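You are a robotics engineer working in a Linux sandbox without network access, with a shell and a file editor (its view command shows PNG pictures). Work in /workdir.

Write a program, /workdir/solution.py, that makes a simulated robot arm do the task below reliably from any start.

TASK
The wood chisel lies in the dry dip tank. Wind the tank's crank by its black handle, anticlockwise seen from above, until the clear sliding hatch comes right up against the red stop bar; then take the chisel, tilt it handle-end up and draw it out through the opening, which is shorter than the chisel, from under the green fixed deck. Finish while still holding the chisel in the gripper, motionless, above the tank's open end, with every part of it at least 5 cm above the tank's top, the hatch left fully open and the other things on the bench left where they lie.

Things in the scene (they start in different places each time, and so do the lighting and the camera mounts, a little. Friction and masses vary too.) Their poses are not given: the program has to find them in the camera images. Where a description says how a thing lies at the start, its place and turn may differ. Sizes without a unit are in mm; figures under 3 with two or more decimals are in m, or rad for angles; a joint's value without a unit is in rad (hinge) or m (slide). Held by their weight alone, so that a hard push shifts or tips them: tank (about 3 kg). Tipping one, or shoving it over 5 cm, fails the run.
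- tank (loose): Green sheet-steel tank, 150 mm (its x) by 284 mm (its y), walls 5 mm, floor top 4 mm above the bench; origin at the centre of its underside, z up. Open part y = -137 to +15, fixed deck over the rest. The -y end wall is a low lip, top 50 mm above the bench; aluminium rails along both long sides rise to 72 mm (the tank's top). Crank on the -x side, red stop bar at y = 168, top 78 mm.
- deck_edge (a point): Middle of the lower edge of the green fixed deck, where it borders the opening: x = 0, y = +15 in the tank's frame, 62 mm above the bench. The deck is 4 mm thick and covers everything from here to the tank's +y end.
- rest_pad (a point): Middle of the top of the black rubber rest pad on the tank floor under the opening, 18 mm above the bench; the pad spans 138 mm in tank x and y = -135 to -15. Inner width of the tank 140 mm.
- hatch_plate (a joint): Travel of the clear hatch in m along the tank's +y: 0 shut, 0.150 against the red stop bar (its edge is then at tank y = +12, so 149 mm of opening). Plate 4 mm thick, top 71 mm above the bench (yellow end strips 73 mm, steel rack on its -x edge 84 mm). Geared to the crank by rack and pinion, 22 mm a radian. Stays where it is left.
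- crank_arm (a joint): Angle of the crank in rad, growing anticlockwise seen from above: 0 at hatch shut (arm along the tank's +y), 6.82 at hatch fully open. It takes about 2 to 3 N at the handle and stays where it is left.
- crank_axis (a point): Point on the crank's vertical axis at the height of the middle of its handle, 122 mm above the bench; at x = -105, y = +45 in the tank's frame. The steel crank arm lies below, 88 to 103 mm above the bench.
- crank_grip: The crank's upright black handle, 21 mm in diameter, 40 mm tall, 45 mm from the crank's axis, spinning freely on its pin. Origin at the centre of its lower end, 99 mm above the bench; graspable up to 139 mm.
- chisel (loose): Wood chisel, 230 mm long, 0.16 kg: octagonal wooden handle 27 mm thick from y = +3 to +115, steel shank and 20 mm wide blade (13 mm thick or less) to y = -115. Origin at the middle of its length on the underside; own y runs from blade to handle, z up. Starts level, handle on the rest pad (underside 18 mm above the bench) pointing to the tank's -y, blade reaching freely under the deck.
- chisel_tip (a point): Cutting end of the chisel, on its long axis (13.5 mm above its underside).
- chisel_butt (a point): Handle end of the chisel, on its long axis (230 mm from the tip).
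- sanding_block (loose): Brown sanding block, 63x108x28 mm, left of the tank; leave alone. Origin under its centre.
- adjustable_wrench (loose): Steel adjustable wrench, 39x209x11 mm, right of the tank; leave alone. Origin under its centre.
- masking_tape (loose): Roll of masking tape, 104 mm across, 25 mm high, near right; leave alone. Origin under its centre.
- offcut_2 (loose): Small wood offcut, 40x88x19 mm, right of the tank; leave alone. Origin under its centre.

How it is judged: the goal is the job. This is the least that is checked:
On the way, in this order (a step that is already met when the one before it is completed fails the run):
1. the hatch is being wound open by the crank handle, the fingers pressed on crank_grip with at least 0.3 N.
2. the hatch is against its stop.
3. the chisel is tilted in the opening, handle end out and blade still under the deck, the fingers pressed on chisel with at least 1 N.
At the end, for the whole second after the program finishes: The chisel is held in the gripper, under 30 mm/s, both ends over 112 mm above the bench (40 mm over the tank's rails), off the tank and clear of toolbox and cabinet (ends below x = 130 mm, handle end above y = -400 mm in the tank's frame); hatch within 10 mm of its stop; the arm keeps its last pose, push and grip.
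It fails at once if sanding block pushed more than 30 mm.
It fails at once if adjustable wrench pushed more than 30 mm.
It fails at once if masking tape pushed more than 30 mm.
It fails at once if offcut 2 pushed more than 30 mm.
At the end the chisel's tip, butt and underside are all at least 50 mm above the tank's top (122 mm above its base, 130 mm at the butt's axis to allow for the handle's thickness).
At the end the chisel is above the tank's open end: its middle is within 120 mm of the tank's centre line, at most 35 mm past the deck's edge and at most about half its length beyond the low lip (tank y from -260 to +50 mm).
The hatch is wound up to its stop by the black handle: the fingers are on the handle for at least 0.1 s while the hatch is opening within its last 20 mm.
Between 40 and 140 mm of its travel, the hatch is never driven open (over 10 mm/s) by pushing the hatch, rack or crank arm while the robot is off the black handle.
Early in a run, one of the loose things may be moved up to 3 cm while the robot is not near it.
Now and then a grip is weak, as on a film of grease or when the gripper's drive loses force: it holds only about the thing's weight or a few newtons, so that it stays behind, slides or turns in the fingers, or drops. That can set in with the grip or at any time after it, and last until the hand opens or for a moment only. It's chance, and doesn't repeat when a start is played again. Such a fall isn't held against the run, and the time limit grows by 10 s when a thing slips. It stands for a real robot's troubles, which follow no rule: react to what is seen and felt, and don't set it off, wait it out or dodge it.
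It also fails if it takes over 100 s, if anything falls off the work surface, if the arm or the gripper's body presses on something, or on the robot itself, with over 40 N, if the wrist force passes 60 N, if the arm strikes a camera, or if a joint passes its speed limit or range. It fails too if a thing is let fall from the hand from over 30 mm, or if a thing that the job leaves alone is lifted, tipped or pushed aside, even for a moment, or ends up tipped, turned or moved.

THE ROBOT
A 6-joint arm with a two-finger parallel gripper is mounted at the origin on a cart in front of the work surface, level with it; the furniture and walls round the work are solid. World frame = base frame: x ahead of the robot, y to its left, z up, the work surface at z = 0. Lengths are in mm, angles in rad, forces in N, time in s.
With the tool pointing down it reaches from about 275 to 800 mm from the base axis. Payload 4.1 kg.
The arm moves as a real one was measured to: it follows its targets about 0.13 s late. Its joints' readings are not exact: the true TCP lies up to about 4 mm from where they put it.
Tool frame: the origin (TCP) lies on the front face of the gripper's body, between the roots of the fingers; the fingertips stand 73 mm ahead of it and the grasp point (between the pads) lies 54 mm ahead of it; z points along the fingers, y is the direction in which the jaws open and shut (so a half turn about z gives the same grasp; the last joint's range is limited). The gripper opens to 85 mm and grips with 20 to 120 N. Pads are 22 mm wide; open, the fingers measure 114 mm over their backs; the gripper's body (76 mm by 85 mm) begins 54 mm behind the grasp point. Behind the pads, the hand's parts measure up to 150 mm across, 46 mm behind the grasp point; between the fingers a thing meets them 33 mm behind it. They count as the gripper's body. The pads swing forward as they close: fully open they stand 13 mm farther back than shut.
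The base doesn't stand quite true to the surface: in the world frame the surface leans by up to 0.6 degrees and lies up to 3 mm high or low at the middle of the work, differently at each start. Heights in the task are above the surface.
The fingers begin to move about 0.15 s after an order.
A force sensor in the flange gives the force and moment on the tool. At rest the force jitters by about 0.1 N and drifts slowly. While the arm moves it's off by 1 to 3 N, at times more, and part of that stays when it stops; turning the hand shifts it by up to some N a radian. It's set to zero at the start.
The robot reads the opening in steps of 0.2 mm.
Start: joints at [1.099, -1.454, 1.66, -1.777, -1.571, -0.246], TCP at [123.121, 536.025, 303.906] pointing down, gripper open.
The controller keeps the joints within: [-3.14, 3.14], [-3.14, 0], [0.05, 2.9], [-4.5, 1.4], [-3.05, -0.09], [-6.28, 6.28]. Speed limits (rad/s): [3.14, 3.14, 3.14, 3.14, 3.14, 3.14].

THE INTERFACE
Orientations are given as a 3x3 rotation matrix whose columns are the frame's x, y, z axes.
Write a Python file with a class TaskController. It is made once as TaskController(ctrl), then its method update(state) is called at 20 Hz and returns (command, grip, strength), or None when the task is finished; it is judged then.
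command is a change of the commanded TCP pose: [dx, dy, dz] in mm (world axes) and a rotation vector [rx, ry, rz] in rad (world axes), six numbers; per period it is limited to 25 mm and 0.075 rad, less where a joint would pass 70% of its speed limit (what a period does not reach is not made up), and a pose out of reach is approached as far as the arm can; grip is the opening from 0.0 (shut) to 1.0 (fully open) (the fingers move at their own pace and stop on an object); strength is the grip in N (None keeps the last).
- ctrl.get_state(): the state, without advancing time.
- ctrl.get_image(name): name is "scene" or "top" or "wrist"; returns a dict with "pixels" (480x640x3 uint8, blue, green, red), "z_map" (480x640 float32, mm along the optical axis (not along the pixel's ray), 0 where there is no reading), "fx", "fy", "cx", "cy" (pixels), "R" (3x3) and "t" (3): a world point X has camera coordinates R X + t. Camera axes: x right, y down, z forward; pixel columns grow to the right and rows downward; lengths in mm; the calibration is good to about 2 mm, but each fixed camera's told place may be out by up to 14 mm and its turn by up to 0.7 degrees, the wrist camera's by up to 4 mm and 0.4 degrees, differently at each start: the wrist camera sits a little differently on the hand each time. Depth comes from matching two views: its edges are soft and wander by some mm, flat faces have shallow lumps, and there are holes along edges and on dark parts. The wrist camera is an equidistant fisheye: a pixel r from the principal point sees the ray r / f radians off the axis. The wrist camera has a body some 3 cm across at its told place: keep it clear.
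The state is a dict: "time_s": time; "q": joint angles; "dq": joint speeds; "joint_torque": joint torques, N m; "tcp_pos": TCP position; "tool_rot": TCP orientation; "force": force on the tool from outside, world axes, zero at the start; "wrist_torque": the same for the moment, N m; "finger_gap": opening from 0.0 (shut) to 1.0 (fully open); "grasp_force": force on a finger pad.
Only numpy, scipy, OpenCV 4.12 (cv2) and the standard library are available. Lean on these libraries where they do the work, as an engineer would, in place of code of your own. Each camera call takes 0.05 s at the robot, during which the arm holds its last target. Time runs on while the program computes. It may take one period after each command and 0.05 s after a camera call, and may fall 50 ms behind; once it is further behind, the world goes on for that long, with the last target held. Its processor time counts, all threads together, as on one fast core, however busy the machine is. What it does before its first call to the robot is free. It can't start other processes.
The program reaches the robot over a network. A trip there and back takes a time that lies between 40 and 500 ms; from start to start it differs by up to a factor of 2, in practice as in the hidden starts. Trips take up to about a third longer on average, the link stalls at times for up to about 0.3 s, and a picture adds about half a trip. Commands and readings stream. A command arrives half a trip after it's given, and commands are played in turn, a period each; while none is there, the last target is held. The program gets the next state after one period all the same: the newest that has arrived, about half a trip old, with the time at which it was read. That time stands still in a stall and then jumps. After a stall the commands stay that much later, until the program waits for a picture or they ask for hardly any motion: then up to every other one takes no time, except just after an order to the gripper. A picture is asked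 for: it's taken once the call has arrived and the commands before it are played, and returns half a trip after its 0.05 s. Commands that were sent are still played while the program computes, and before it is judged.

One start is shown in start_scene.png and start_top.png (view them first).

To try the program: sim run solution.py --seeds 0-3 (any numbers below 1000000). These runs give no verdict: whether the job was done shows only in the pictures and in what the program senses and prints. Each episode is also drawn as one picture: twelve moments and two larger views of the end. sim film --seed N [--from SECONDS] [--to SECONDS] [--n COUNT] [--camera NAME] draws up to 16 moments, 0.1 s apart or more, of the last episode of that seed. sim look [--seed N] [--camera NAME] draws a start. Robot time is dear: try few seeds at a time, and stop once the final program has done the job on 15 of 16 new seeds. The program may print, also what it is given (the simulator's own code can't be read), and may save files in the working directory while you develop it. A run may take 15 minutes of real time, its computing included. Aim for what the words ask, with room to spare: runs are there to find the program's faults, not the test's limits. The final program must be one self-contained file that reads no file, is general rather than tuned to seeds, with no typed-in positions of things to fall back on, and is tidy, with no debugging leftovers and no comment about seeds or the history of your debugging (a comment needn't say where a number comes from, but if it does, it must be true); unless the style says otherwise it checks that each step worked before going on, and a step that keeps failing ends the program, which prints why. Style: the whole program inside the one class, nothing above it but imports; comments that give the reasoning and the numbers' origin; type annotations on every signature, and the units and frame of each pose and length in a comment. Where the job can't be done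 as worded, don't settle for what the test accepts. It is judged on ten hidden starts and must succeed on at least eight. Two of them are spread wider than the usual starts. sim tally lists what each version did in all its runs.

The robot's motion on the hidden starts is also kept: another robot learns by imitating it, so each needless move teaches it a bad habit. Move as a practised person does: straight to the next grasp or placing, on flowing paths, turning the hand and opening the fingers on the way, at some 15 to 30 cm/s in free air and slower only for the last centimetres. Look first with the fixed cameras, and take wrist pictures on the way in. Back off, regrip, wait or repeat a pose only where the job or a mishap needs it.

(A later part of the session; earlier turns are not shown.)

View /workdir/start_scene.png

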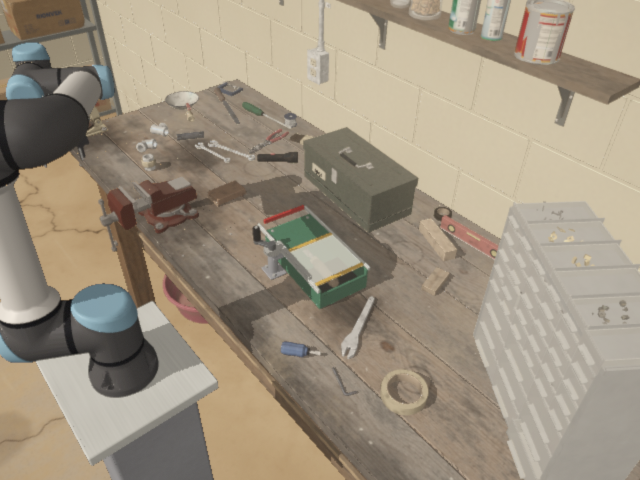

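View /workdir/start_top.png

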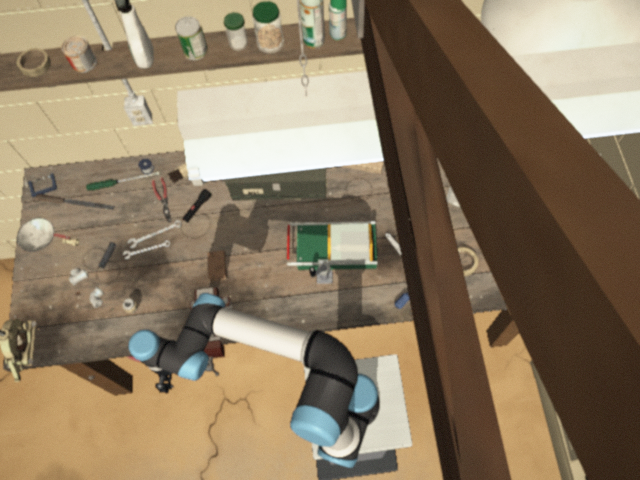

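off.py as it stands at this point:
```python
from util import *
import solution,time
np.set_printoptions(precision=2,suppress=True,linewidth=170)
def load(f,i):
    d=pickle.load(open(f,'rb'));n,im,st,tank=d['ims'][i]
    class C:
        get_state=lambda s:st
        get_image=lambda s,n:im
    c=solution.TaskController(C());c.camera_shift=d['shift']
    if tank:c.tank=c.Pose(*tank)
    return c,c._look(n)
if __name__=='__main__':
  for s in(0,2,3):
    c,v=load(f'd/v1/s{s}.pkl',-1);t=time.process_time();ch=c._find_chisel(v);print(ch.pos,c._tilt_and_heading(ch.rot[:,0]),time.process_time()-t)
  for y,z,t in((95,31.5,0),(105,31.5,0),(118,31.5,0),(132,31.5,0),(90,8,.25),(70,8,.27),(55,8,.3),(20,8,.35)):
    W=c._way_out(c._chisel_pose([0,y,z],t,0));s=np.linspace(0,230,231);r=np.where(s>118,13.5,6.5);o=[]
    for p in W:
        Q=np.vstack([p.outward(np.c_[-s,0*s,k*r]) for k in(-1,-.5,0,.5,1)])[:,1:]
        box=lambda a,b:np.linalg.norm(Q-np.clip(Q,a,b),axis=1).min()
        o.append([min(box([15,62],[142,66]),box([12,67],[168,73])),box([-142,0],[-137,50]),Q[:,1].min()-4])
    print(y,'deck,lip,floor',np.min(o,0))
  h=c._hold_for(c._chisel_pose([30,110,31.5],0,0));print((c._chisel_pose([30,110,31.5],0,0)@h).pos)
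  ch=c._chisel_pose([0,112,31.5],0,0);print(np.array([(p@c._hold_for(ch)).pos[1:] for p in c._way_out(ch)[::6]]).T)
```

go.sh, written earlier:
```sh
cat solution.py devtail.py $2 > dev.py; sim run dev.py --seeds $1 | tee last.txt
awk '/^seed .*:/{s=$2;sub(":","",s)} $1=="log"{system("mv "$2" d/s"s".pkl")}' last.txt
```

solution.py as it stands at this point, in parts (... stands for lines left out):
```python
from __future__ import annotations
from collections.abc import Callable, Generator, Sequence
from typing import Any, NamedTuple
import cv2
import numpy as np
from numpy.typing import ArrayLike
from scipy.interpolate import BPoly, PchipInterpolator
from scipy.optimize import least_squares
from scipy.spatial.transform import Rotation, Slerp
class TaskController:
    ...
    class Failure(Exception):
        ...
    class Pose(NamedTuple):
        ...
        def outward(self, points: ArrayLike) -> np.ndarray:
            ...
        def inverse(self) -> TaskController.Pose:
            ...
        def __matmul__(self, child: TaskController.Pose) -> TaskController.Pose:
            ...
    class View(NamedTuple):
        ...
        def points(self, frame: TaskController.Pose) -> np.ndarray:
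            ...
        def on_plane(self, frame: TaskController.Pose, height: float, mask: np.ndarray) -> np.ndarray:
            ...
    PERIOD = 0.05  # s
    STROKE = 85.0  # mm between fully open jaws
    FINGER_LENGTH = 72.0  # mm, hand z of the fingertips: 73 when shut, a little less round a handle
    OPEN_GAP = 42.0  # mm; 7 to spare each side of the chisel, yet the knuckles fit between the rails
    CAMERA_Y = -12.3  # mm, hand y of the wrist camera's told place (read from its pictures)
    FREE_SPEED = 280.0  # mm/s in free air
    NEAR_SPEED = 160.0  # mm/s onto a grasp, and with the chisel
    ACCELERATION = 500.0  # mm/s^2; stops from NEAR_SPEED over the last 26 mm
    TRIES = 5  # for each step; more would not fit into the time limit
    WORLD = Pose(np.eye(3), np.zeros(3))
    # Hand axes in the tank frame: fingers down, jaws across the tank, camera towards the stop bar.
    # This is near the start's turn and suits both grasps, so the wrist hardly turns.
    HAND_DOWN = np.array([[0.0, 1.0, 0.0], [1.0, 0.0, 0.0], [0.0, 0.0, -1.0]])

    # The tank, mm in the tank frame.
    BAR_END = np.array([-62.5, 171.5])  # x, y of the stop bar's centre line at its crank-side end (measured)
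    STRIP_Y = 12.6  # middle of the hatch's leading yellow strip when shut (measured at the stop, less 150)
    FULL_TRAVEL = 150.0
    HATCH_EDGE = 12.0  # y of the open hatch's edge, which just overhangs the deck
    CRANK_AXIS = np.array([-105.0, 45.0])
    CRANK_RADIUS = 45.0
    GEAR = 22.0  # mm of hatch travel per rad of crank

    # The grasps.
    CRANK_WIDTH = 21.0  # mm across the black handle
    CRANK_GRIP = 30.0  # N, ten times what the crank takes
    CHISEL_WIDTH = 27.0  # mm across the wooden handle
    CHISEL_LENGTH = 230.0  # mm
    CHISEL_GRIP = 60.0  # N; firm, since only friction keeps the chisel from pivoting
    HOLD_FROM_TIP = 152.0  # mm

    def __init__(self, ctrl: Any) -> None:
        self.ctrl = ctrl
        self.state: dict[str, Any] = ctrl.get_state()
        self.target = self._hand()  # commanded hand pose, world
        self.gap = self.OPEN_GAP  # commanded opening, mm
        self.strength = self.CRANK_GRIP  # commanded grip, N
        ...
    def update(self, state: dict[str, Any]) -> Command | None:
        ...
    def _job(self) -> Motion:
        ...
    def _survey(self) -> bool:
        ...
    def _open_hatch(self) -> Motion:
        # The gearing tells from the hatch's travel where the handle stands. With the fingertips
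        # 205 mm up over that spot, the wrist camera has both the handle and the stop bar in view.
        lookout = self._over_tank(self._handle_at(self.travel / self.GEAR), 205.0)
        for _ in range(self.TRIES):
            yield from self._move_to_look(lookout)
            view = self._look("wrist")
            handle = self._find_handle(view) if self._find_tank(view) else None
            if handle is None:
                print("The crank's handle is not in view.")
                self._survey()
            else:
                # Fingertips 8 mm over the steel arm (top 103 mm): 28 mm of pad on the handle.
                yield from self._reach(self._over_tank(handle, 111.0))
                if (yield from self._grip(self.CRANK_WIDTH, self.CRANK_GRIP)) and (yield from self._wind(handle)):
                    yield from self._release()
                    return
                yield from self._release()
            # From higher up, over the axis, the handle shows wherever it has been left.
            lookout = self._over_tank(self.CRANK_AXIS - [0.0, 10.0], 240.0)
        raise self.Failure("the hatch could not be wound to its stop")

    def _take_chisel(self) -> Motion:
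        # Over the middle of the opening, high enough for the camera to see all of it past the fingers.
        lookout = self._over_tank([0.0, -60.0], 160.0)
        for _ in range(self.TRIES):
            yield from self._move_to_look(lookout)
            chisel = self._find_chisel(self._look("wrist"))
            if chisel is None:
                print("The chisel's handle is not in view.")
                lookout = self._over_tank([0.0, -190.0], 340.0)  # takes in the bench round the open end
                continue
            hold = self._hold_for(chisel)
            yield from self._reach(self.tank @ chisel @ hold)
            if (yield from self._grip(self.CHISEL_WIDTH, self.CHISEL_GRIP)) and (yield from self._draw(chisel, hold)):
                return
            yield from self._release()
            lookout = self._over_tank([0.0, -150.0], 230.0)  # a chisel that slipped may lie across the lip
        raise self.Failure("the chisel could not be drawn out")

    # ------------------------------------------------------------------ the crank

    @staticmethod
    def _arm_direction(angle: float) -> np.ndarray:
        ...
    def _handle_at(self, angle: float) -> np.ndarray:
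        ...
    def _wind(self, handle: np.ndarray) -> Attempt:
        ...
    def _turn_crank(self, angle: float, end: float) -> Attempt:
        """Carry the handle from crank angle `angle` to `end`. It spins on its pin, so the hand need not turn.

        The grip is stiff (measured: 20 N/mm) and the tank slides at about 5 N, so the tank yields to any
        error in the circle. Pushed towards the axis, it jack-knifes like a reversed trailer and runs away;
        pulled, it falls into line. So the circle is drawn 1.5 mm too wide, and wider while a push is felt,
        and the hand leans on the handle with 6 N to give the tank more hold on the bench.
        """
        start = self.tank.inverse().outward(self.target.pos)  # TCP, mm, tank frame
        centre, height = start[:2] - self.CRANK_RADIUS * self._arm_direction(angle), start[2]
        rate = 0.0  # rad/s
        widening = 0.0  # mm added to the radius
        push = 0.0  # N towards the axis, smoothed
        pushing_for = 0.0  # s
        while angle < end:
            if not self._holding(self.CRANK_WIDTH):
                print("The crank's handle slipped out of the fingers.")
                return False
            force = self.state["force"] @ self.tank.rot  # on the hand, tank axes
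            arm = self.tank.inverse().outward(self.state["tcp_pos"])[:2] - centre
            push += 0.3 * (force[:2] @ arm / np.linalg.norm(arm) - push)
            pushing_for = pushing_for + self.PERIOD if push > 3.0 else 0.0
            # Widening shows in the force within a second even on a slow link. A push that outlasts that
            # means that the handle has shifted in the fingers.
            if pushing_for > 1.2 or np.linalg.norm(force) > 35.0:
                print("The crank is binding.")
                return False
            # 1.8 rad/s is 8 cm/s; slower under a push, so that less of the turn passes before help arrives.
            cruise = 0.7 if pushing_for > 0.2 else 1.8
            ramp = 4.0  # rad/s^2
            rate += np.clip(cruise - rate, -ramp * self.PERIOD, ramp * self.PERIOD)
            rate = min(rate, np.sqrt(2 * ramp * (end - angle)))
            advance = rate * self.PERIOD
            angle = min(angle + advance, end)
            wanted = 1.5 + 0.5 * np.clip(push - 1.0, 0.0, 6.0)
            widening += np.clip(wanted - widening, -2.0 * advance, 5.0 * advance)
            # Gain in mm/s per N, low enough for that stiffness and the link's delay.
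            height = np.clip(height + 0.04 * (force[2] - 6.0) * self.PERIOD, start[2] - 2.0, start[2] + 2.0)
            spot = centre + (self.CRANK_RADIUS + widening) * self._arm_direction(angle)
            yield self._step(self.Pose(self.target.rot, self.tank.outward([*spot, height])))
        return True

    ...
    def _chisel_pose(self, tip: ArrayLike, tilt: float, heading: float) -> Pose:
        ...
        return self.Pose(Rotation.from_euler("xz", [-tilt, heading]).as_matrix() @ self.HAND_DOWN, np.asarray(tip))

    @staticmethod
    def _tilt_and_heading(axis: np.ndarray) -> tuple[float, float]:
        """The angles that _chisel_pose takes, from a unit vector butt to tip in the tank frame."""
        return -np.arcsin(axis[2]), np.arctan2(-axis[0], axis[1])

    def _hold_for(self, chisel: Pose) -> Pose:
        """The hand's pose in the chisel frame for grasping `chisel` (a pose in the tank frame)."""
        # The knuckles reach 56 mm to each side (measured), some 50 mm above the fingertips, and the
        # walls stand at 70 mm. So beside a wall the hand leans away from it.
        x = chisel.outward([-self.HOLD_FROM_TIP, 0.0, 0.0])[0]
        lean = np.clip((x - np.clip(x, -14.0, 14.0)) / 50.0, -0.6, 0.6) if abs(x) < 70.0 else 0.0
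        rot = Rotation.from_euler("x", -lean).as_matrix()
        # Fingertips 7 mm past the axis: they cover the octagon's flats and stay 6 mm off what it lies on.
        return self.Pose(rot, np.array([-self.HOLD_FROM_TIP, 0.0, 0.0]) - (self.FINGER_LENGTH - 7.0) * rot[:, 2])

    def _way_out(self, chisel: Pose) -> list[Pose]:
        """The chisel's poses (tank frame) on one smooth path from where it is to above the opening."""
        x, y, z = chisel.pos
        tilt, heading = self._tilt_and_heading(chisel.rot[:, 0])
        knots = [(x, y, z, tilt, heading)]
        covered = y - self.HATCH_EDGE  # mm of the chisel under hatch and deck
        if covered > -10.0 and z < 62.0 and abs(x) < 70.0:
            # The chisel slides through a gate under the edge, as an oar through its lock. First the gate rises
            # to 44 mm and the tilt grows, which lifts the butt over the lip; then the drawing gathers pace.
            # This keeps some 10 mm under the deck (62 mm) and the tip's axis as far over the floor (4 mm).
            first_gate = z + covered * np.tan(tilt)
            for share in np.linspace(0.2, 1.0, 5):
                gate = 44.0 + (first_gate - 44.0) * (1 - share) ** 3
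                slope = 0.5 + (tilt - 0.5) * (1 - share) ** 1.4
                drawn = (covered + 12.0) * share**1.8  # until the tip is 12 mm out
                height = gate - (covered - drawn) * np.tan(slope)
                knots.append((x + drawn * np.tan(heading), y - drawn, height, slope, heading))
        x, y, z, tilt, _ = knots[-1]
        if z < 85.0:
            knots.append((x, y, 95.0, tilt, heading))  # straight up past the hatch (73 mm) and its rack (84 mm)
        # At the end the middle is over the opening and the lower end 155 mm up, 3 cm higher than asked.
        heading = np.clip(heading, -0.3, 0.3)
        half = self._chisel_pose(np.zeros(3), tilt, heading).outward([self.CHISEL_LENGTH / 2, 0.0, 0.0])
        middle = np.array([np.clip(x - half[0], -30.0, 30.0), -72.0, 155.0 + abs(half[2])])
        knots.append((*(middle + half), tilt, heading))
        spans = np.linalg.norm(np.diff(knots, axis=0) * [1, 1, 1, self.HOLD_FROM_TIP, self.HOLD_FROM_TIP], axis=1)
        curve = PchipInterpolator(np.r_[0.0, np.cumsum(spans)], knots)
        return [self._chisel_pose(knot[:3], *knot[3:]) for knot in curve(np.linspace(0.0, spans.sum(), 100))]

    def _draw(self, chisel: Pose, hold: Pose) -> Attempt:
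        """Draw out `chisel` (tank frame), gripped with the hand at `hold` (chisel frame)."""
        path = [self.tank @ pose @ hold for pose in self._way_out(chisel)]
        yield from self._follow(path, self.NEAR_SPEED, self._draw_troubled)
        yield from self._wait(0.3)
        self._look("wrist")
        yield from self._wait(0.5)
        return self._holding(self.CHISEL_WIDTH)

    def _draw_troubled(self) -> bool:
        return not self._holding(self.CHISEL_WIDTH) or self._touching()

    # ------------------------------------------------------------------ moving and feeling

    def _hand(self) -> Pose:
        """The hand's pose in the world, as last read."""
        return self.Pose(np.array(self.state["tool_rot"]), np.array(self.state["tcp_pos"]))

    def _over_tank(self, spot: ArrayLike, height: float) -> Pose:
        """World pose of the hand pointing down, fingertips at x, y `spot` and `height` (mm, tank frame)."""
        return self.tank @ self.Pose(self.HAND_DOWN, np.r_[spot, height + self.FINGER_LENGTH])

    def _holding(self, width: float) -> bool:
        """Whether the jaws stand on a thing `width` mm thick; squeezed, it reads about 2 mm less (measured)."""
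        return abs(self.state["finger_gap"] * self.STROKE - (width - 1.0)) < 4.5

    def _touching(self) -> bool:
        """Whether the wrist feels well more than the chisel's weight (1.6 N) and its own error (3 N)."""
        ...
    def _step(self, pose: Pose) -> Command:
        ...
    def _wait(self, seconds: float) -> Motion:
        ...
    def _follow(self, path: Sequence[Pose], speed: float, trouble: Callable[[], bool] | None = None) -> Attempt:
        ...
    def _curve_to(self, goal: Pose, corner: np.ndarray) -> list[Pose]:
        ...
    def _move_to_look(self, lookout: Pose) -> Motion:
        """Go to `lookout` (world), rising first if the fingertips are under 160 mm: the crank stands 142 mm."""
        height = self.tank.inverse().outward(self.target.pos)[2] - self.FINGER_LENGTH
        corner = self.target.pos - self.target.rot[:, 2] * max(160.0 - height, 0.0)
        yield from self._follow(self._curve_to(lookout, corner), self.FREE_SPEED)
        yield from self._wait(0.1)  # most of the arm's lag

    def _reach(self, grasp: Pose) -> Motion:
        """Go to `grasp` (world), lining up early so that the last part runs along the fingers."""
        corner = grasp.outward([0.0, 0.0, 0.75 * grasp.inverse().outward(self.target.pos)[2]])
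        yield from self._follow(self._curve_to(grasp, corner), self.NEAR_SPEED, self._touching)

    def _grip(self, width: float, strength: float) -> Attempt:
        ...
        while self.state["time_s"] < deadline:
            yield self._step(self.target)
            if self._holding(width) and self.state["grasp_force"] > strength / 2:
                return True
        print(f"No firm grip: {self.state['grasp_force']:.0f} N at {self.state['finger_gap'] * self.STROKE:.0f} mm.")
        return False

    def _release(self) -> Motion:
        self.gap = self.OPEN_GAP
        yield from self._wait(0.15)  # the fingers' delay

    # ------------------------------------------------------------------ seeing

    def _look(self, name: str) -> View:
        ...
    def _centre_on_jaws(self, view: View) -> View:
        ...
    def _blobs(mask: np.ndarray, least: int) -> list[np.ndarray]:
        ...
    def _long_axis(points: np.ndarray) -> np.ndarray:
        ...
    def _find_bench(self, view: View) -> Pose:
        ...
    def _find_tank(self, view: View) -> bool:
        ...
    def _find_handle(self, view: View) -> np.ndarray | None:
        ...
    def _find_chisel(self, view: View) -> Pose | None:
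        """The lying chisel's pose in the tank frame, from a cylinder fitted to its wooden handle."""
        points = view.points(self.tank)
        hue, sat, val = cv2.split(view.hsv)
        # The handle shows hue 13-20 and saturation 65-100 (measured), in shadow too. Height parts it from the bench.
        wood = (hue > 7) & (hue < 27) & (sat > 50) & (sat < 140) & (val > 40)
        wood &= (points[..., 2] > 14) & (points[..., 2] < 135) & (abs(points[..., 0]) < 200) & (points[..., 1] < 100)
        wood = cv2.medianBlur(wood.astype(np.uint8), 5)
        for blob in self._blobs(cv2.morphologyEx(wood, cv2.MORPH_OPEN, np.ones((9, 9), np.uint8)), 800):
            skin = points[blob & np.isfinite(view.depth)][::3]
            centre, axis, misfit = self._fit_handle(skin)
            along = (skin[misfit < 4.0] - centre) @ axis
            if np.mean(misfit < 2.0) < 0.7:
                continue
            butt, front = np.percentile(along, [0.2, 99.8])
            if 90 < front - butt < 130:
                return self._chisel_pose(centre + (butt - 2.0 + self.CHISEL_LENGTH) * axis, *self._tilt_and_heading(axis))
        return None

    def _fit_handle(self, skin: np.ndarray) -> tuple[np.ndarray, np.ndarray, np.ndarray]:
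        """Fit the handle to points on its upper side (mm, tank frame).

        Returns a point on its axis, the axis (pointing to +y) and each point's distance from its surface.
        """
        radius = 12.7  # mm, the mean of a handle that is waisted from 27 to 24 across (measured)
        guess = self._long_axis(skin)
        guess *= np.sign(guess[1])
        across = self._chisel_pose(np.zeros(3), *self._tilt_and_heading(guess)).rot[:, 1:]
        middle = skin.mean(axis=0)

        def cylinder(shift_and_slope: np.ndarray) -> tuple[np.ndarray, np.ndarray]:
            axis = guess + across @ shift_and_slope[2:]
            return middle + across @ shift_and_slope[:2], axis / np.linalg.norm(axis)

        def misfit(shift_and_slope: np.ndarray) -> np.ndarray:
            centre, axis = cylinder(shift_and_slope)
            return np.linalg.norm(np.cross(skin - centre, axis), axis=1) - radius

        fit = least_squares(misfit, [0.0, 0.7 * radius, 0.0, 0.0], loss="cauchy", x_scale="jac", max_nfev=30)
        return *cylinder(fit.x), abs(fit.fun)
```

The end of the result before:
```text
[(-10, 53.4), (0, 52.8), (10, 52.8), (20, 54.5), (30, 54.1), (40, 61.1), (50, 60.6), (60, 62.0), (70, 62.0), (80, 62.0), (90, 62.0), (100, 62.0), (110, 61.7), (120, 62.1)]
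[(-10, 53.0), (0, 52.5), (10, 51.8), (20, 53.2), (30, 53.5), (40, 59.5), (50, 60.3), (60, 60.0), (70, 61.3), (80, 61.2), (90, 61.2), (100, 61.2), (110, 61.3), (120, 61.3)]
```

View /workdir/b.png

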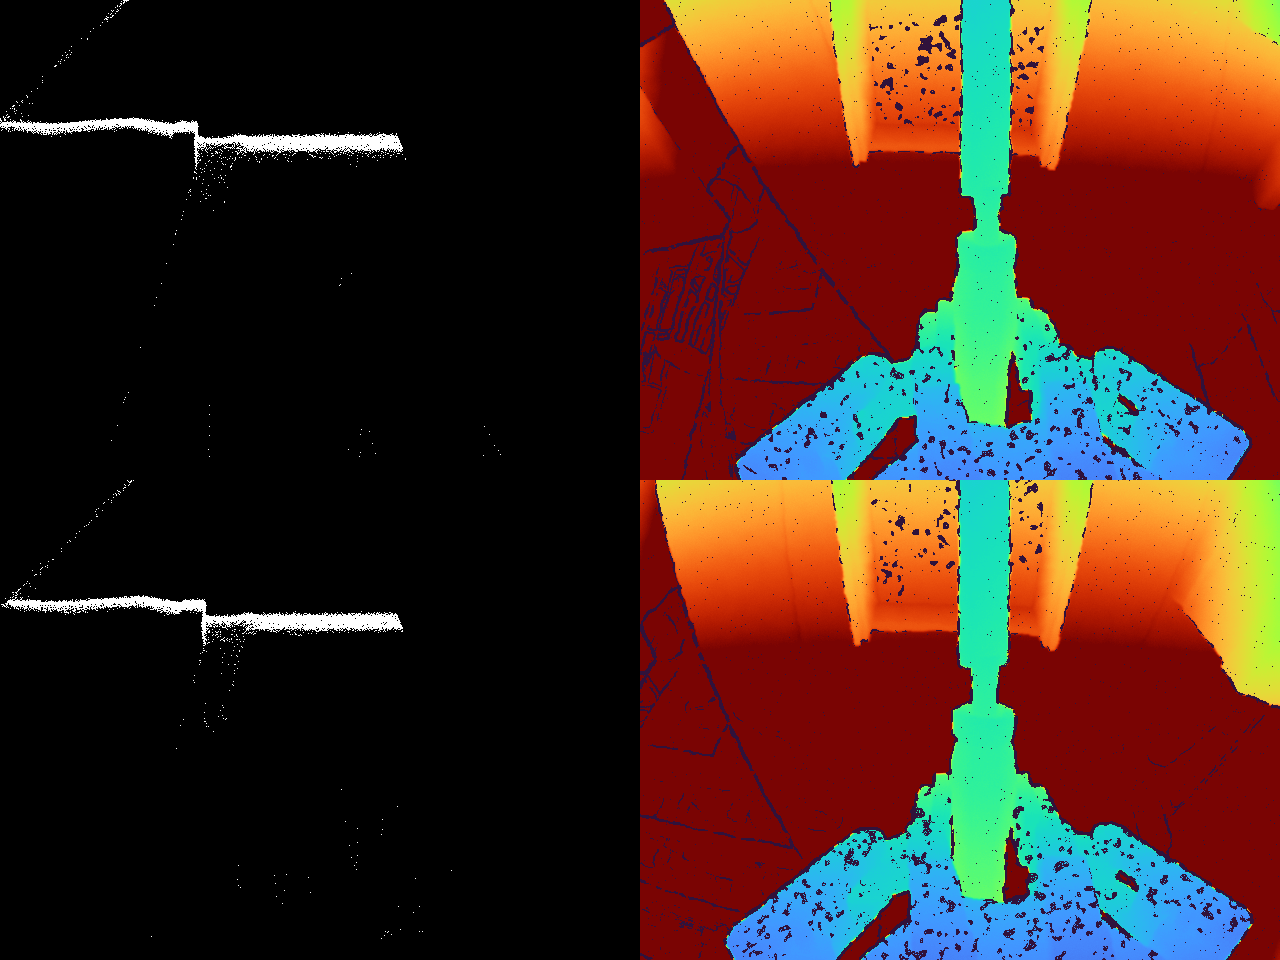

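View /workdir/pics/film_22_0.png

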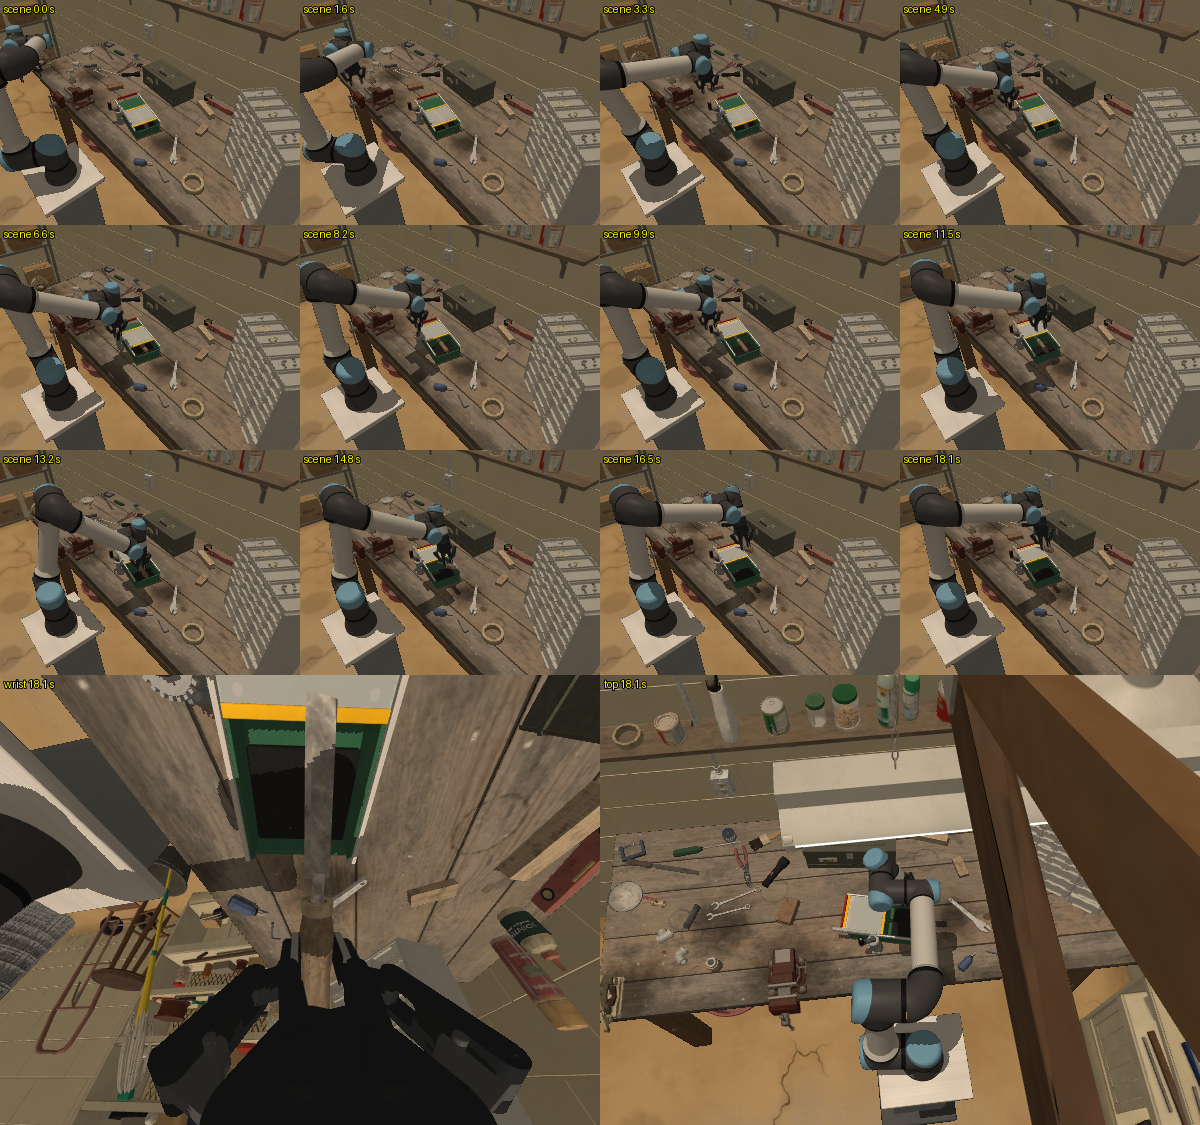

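```bash
cd /workdir; cat > ed.py <<'E'
s=open('solution.py').read()
def between(a,b,new):
    global s
    i=s.index(a);j=s.index(b,i);s=s[:i]+new+s[j:]
def rep(a,b):
    global s
    assert s.count(a)==1,(a,s.count(a));s=s.replace(a,b)
def save(): open('solution.py','w').write(s)
E
cat > e1.py <<'E'
import ed
from ed import *
rep("    HOLD_FROM_TIP = 152.0  # mm\n",'''    HOLD_FROM_TIP = 154.0  # mm; about where it balances (measured by the wrist's moment)
    HOLD_DEPTH = 7.0  # mm of fingertip past its axis: over the octagon's flats, yet 6 mm off what it lies on
''')
rep("TRIES = 5  # for each step; more would not fit into the time limit","TRIES = 6  # for each step; a try takes up to about 8 s of the 100 allowed")
between("                yield from self._reach(self._over_tank(handle, 111.0))","            # From higher up",'''                held = yield from self._grasp(self._over_tank(handle, 111.0), self.CRANK_WIDTH, self.CRANK_GRIP)
                opened = held and (yield from self._wind(handle))
                yield from self._release()
                if opened:
                    return
''')
between("                lookout = self._over_tank([0.0, -190.0]","        raise self.Failure(\"the chisel could",'''                lookout = self._over_tank([0.0, -190.0], 340.0)  # takes in the bench round the open end
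                continue
            spot = chisel.outward([-self.HOLD_FROM_TIP, 0.0, 0.0])  # where to grip, mm, tank frame
            if np.linalg.norm(self.tank.outward(spot) - self.target.pos) > 300.0:
                lookout = self._over_tank(spot[:2] - [0.0, 25.0], 180.0)  # seen from too far to aim the fingers
                continue
            self.gap, hold = self._plan_hold(spot)
            held = yield from self._grasp(self.tank @ chisel @ hold, self.CHISEL_WIDTH, self.CHISEL_GRIP)
            if held and (yield from self._draw(chisel, hold)) and (yield from self._confirm_hold(hold)):
                return
            yield from self._release()
            lookout = self._over_tank([0.0, -130.0], 210.0)  # a chisel that slipped may lie across the lip
''')
rep('''            if not self._holding(self.CRANK_WIDTH):
                print("The crank's handle slipped out of the fingers.")''','''            if not self._gripping(self.CRANK_WIDTH):
                print("The grip on the crank's handle is lost.")''')
between("    def _hold_for(","    def _way_out",'''    def _plan_hold(self, spot: np.ndarray) -> tuple[float, Pose]:
        """The opening (mm) and the hand's pose (chisel frame) to grasp the handle at `spot` (mm, tank frame)."""
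        # At the rails' height the knuckles stand 32 mm outside the pads (measured), and the walls are at
        # x = 70 mm. So towards a wall the hand first opens less, then leans away from it a little.
        aside = abs(spot[0]) if spot[1] > -150.0 and spot[2] < 72.0 else 0.0
        gap = np.interp(aside, [14.0, 20.0], [self.OPEN_GAP, 36.0])
        lean = np.interp(aside, [18.0, 30.0], [0.0, 0.25])
        rot = Rotation.from_euler("x", -np.sign(spot[0]) * lean).as_matrix()
        depth = self.HOLD_DEPTH - 16.0 * lean  # leaning dips one fingertip
        return gap, self.Pose(rot, np.array([-self.HOLD_FROM_TIP, 0.0, 0.0]) - (self.FINGER_LENGTH - depth) * rot[:, 2])

''')
between("        if z < 85.0:","        # At the end the middle",'''        lower_end = z + min(self.CHISEL_LENGTH * np.sin(tilt), 0.0)
        knots.append((x, y, z + max(95.0 - lower_end, 20.0), tilt, heading))  # straight up past the rack (84 mm)
''')
between("        yield from self._follow(path, self.NEAR_SPEED, self._draw_troubled)","    # ------------------------------------------------------------------ moving",'''        if (yield from self._follow(path, self.NEAR_SPEED, self._lost_or_caught)):
            return True
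        if self._empty():
            print("The chisel slipped out of the fingers.")
        else:
            print("The chisel caught on something; laying it back.")
            here = np.argmin([np.linalg.norm(pose.pos - self.target.pos) for pose in path])
            yield from self._follow([self.target, *path[max(here, 1)::-1]], self.NEAR_SPEED / 3, self._empty)
        return False

    def _lost_or_caught(self) -> bool:
        """Whether the hand is empty, or held down by far more than the chisel (1.6 N) and the sensor's error (4 N)."""
        return self._empty() or self.state["force"][2] < -14.0

    def _confirm_hold(self, hold: Pose) -> Attempt:
        """See that the chisel, gripped at `hold` (chisel frame), sits still and high enough; lift it if it sagged."""
        before = hold.inverse().outward([[0.0, 0.0, 0.0], [-self.CHISEL_LENGTH, 0.0, 0.0]])  # ends, mm, hand frame
        for _ in range(2 * self.TRIES):
            yield from self._wait(0.25)  # the arm comes to rest
            view = self._look("wrist")
            if self._empty():
                print("The chisel slipped out of the fingers.")
                return False
            ends = self._find_held_ends(view)
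            lowest = (self.tank.inverse() @ self.target).outward(ends)[:, 2].min()
            # 122 mm is asked; the rest allows for the chisel's thickness and the camera's error.
            if np.linalg.norm(ends - before, axis=1).max() < 10.0 and lowest > 140.0:
                print(f"Done: the hatch is open and the chisel is held {lowest - 72.0:.0f} mm over the tank's top.")
                return True
            print("The chisel has shifted in the fingers; gripping harder.")
            before, self.strength = ends, 2 * self.CHISEL_GRIP
            if lowest <= 140.0:
                higher = self.Pose(self.target.rot, self.target.pos + [0.0, 0.0, 160.0 - lowest])
                yield from self._follow(self._curve_to(higher, self.target.pos), self.NEAR_SPEED, self._empty)
        raise self.Failure("the chisel keeps shifting in the fingers")

''')
between("    def _holding(","    def _step",'''    def _gripping(self, width: float) -> bool:
        """Whether the jaws press firmly on a thing `width` mm thick; squeezed, it reads 2 mm less (measured)."""
        on_it = abs(self.state["finger_gap"] * self.STROKE - (width - 2.0)) < 4.0
        return on_it and self.state["grasp_force"] > self.strength / 3

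    def _empty(self) -> bool:
        """Whether the jaws have met. Short of that they still hold something, which must not be let fall."""
        return self.state["finger_gap"] * self.STROKE < 3.0

    def _touching(self) -> bool:
        """Whether the wrist feels well more than its own error (up to about 4 N)."""
        return np.linalg.norm(self.state["force"]) > 15.0

''')
between("    def _reach(","    def _release",'''    def _grasp(self, grasp: Pose, width: float, strength: float) -> Attempt:
        """Go to `grasp` (world) and close with `strength` (N) on a thing `width` mm thick."""
        # Line up early, so that the last part of the way runs along the fingers.
        corner = grasp.outward([0.0, 0.0, 0.75 * grasp.inverse().outward(self.target.pos)[2]])
        if not (yield from self._follow(self._curve_to(grasp, corner), self.NEAR_SPEED, self._touching)):
            print("The hand met something on the way in.")
            return False
        self.gap, self.strength = 0.0, strength
        deadline = self.state["time_s"] + 1.6  # a slow trip, a stall, and the fingers' delay and travel
        firm = 0  # readings in a row; the first may be the pads' impact
        while self.state["time_s"] < deadline:
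            yield self._step(self.target)
            firm = firm + 1 if self._gripping(width) else 0
            if firm == 2:
                return True
        print(f"No firm grip: {self.state['grasp_force']:.0f} N at {self.state['finger_gap'] * self.STROKE:.0f} mm.")
        return False

''')
between("        # The handle shows hue","    def _fit_handle",'''        # The handle shows hue 13-20 and saturation 65-100 (measured), in shadow too. So does the bench, and so
        # in warm glare do pad and hatch; hence it must also stand above the pad (18 mm), the rails or the bench.
        x, y, z = np.moveaxis(points, -1, 0)
        over_tank = (abs(x) < 85) & (y > -145)
        least_height = np.select([over_tank & (abs(x) < 68) & (y < 5), over_tank], [28.0, 78.0], 14.0)
        wood = (hue > 7) & (hue < 27) & (sat > 45) & (sat < 150) & (val > 35)
        wood &= (z > least_height) & (z < 135) & (abs(x) < 160) & (y < 100)
        wood = cv2.morphologyEx(cv2.medianBlur(wood.astype(np.uint8), 5), cv2.MORPH_OPEN, np.ones((9, 9), np.uint8))
        for blob in self._blobs(wood, 800):
            skin = points[blob & np.isfinite(z)][::3]
            centre, axis, misfit = self._fit_handle(skin)
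            if np.mean(misfit < 2.0) < 0.7:
                continue
            butt, front = np.percentile((skin[misfit < 4.0] - centre) @ axis, [0.2, 99.8])
            if 80 < front - butt < 135:  # of its 112 mm, some may be under the hatch
                tip = centre + (butt - 2.0 + self.CHISEL_LENGTH) * axis  # the rounded end curves out of sight
                return self._chisel_pose(tip, *self._tilt_and_heading(axis))
        return None

''')
ed.s+='''
    def _find_held_ends(self, view: View) -> np.ndarray:
        """The held chisel's tip and butt (mm, hand frame). It can only slide and pivot in the jaws' middle plane."""
        pinch = np.array([0.0, 0.0, self.FINGER_LENGTH - self.HOLD_DEPTH])
        points = view.points(self._hand()) - pinch
        points = points[(abs(points[..., 1]) < 4) & (np.linalg.norm(points, axis=-1) < 120)] * [1, 0, 1]
        blade = points[(np.linalg.norm(points, axis=1) > 80) & (points[:, 0] > 0)]
        if len(blade) > 100:
            middle, axis = np.median(blade, axis=0), self._long_axis(blade)
            axis *= np.sign(axis @ middle)
            # The handle begins 118 mm from the tip and stands 8 mm above the blade's face (measured).
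            rise = (points - middle) @ np.cross([0.0, 1.0, 0.0], axis)
            handle = (points[(rise > 4.5) & (rise < 15)] - middle) @ axis
            if len(handle) > 50:
                tip = middle + (np.percentile(handle, 99) + 118.0) * axis
                return pinch + [tip, tip - self.CHISEL_LENGTH * axis]
        # Not made out: assume the worst, that it hangs by one end.
        return np.array([pinch, pinch - self.CHISEL_LENGTH * self.target.rot[2]])
'''
save()
E
python3 e1.py
cat >> devtail.py <<'E'
    def _find_held_ends(s,v):
        r=super()._find_held_ends(v);print(' t%.1f held'%s.state['time_s'],r.round(1).ravel(),'gap %.1f F %.1f'%(s.state['finger_gap']*85,s.state['grasp_force']));return r
E
python3 - <<'E'
from off import *
for i in (3,4,5):
    c,v=load('d/v3/s1.pkl',i);ch=c._find_chisel(v);print(ch and (ch.pos,c._tilt_and_heading(ch.rot[:,0])))
for s in (0,3):
    c,v=load(f'd/v3/s{s}.pkl',-1);print(c._find_held_ends(v))
E
sh go.sh 1-8 | grep -v drawn
```

```text
(array([-20.2 , 116.38,  28.15]), (np.float64(0.015676850600635037), np.float64(0.045567801535319745)))
(array([-17.36, 116.97,  27.81]), (np.float64(0.014083473775403643), np.float64(0.027336667499082878)))
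(array([-19.26, 116.25,  27.19]), (np.float64(0.01718225817993213), np.float64(0.037264350639129494)))
[[200.77   0.   149.77]
 [ 24.     0.     2.62]]
[[197.24   0.   150.25]
 [ 22.79   0.     0.37]]
seed 1: ran (20.28 s, 0.05 s of it while the program computed)
  peaks (forces smoothed over 0.04 s; joint_speed as a share of its limit): {'wrist_N': 10.81, 'joint_speed': 0.22}
  printed:
     t0.4 tank (array([576.5, 129.7,   4.9]), -0.092, 15.0)
     t3.3 tank (array([572.9, 132.2,   2.5]), -0.114, 12.5)
     handle (array([-128.9,   84.3]), 46.0) shift 3.4
     t9.8 tank (array([575.6, 133.8,   2.3]), -0.121, 150.0)
     t12.1 chisel (array([-19.6, 115.8,  28.5]), array([0.013, 0.042]))
     t17.0 held [200.9   0.  148.5  23.7   0.    2. ] gap 25.1 F 59.0
    The chisel has shifted in the fingers; gripping harder.
     t18.8 held [201.3   0.  148.6  24.    0.    2.2] gap 23.3 F 120.3
    Done: the hatch is open and the chisel is held 88 mm over the tank's top.
    log /workdir/d/r_15738843.pkl t 18.225
seed 2: ran (23.87 s, 0.05 s of it while the program computed)
  peaks (forces smoothed over 0.04 s; joint_speed as a share of its limit): {'wrist_N': 12.03, 'joint_speed': 0.29}
  printed:
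     t0.2 tank (array([583.8,  86.7,   3.1]), 0.205, 13.8)
     t3.1 tank (array([593.1,  70.1,   1.2]), 0.191, 11.6)
     handle (array([-126. ,   84.4]), 44.7) shift 0.3
     t9.1 tank (array([592. ,  70.8,   1.2]), 0.186, 149.9)
     t11.1 chisel (array([  9.3, 112.5,  28.5]), array([ 0.013, -0.003]))
    The chisel slipped out of the fingers.
     t15.7 chisel (array([  8.8, 112.9,  28.5]), array([0.011, 0.005]))
     t20.9 held [203.6   0.  145.7  23.3   0.    3. ] gap 25.3 F 59.0
    The chisel has shifted in the fingers; gripping harder.
     t22.4 held [203.3   0.  146.   23.3   0.    2.8] gap 23.5 F 119.8
    Done: the hatch is open and the chisel is held 88 mm over the tank's top.
    log /workdir/d/r_15753676.pkl t 22.0333
seed 3: ran (18.54 s, 0.1 s of it while the program computed)
  peaks (forces smoothed over 0.04 s; joint_speed as a share of its limit): {'wrist_N': 16.32, 'joint_speed': 0.28}
  printed:
     t0.3 tank (array([554.3, 102.7,  -9.2]), 0.109, 25.3)
     t3.1 tank (array([552.6, 100.4,   1.1]), 0.079, 24.2)
     handle (array([-143.2,   68.5]), 44.8) shift 0.8
     t8.8 tank (array([551.7, 101.5,   0.9]), 0.078, 150.0)
     t10.8 chisel (array([  2.1, 119.8,  29.1]), array([0.011, 0.036]))
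     t15.4 held [197.5   0.  150.6  23.2   0.    0.6] gap 25.1 F 59.0
    The chisel has shifted in the fingers; gripping harder.
     t17.1 held [198.    0.  151.2  24.2   0.    0.5] gap 23.3 F 120.6
    Done: the hatch is open and the chisel is held 87 mm over the tank's top.
    log /workdir/d/r_15735164.pkl t 16.675
seed 4: ran (18.67 s, 0.07 s of it while the program computed)
  peaks (forces smoothed over 0.04 s; joint_speed as a share of its limit): {'wrist_N': 14.18, 'joint_speed': 0.29}
  printed:
     t0.2 tank (array([578.2,  16.9,   6. ]), 0.15, 23.8)
     t3.3 tank (array([591.8,  16.8,   1.7]), 0.137, 23.0)
     handle (array([-141.8,   70.2]), 44.6) shift 0.8
     t9.3 tank (array([591.1,  17.9,   1.5]), 0.135, 150.0)
     t11.3 chisel (array([ -2.7, 114.1,  28.5]), array([ 0.014, -0.032]))
     t15.7 held [197.4   0.  149.2  22.7   0.   -0.4] gap 24.8 F 62.5
    The chisel has shifted in the fingers; gripping harder.
     t17.3 held [196.7   0.  150.1  22.6   0.   -0.2] gap 23.3 F 120.6
    Done: the hatch is open and the chisel is held 88 mm over the tank's top.
    log /workdir/d/r_15739384.pkl t 16.925
seed 5: ran (18.87 s, 0.05 s of it while the program computed)
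  peaks (forces smoothed over 0.04 s; joint_speed as a share of its limit): {'wrist_N': 14.03, 'joint_speed': 0.28}
  printed:
     t0.3 tank (array([ 585.7, -109.7,   -2.1]), 0.062, -124.6)
     t3.7 tank (array([ 591.1, -102.7,   -3.1]), 0.045, 23.6)
     handle (array([-143.6,   66.5]), 44.2) shift -0.4
     t9.4 tank (array([ 590.4, -101.6,   -3. ]), 0.039, 150.0)
     t11.4 chisel (array([ 12.4, 113.4,  28.7]), array([ 0.014, -0.008]))
     t15.9 held [195.    0.  150.5  22.1   0.   -1.2] gap 25.3 F 59.0
    The chisel has shifted in the fingers; gripping harder.
     t17.5 held [194.7  -0.  150.7  22.1   0.   -1.4] gap 23.8 F 119.1
    Done: the hatch is open and the chisel is held 88 mm over the tank's top.
    log /workdir/d/r_15763814.pkl t 17.1
seed 6: ran (19.35 s, 0.07 s of it while the program computed)
  peaks (forces smoothed over 0.04 s; joint_speed as a share of its limit): {'wrist_N': 12.96, 'joint_speed': 0.22}
  printed:
     t0.3 tank (array([638.3, 102.9,  13.8]), -0.028, 18.3)
     t3.4 tank (array([639.8,  95.2,   6.2]), -0.041, 17.4)
     handle (array([-135.5,   77.3]), 44.5) shift -0.3
     t9.5 tank (array([639.5,  96.5,   6.2]), -0.044, 150.0)
     t11.6 chisel (array([  0.4, 120.3,  28.8]), array([0.012, 0.018]))
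     t16.3 held [200.4   0.  148.7  24.1   0.    1.1] gap 25.1 F 59.1
    The chisel has shifted in the fingers; gripping harder.
     t17.9 held [199.1  -0.  149.6  23.7   0.    0.8] gap 23.3 F 120.6
    Done: the hatch is open and the chisel is held 88 mm over the tank's top.
    log /workdir/d/r_15769320.pkl t 17.475
seed 7: ran (20.32 s, 0.05 s of it while the program computed)
  peaks (forces smoothed over 0.04 s; joint_speed as a share of its limit): {'wrist_N': 10.35, 'joint_speed': 0.25}
  printed:
     t0.4 tank (array([585.6, 108.2,   1.2]), 0.057, 7.9)
     t3.4 tank (array([585.7, 107.7,   4.3]), 0.057, 6.2)
     handle (array([-116.3,   88.2]), 44.6) shift 1.9
     t9.9 tank (array([584.7, 109. ,   4.5]), 0.052, 150.0)
     t12.3 chisel (array([ -9.6, 107.5,  28.7]), array([ 0.008, -0.003]))
     t17.0 held [199.4   0.  150.   23.7   0.    1.5] gap 25.1 F 59.4
    The chisel has shifted in the fingers; gripping harder.
     t18.8 held [198.6   0.  150.5  23.4   0.    1.5] gap 23.5 F 120.1
    Done: the hatch is open and the chisel is held 88 mm over the tank's top.
    log /workdir/d/r_15768414.pkl t 18.275
seed 8: ran (19.56 s, 0.1 s of it while the program computed)
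  peaks (forces smoothed over 0.04 s; joint_speed as a share of its limit): {'wrist_N': 11.35, 'joint_speed': 0.27}
  printed:
     t0.3 tank False
     t0.7 tank (array([574.7,  96.5,   8.7]), 0.149, 9.8)
     t3.6 tank (array([576.3, 104.8,   2.4]), 0.139, 7.4)
     handle (array([-118.9,   87.6]), 44.8) shift 2.2
     t9.8 tank (array([574.8, 105.6,   2.3]), 0.133, 150.0)
     t11.9 chisel (array([ 13.5, 114.2,  28.2]), array([ 0.013, -0.016]))
     t16.4 held [201.4   0.  148.3  24.    0.    2. ] gap 25.1 F 59.0
    The chisel has shifted in the fingers; gripping harder.
     t18.1 held [200.5   0.  149.   23.8   0.    1.8] gap 23.5 F 120.3
    Done: the hatch is open and the chisel is held 88 mm over the tank's top.
    log /workdir/d/r_15785774.pkl t 17.6
8 run
```

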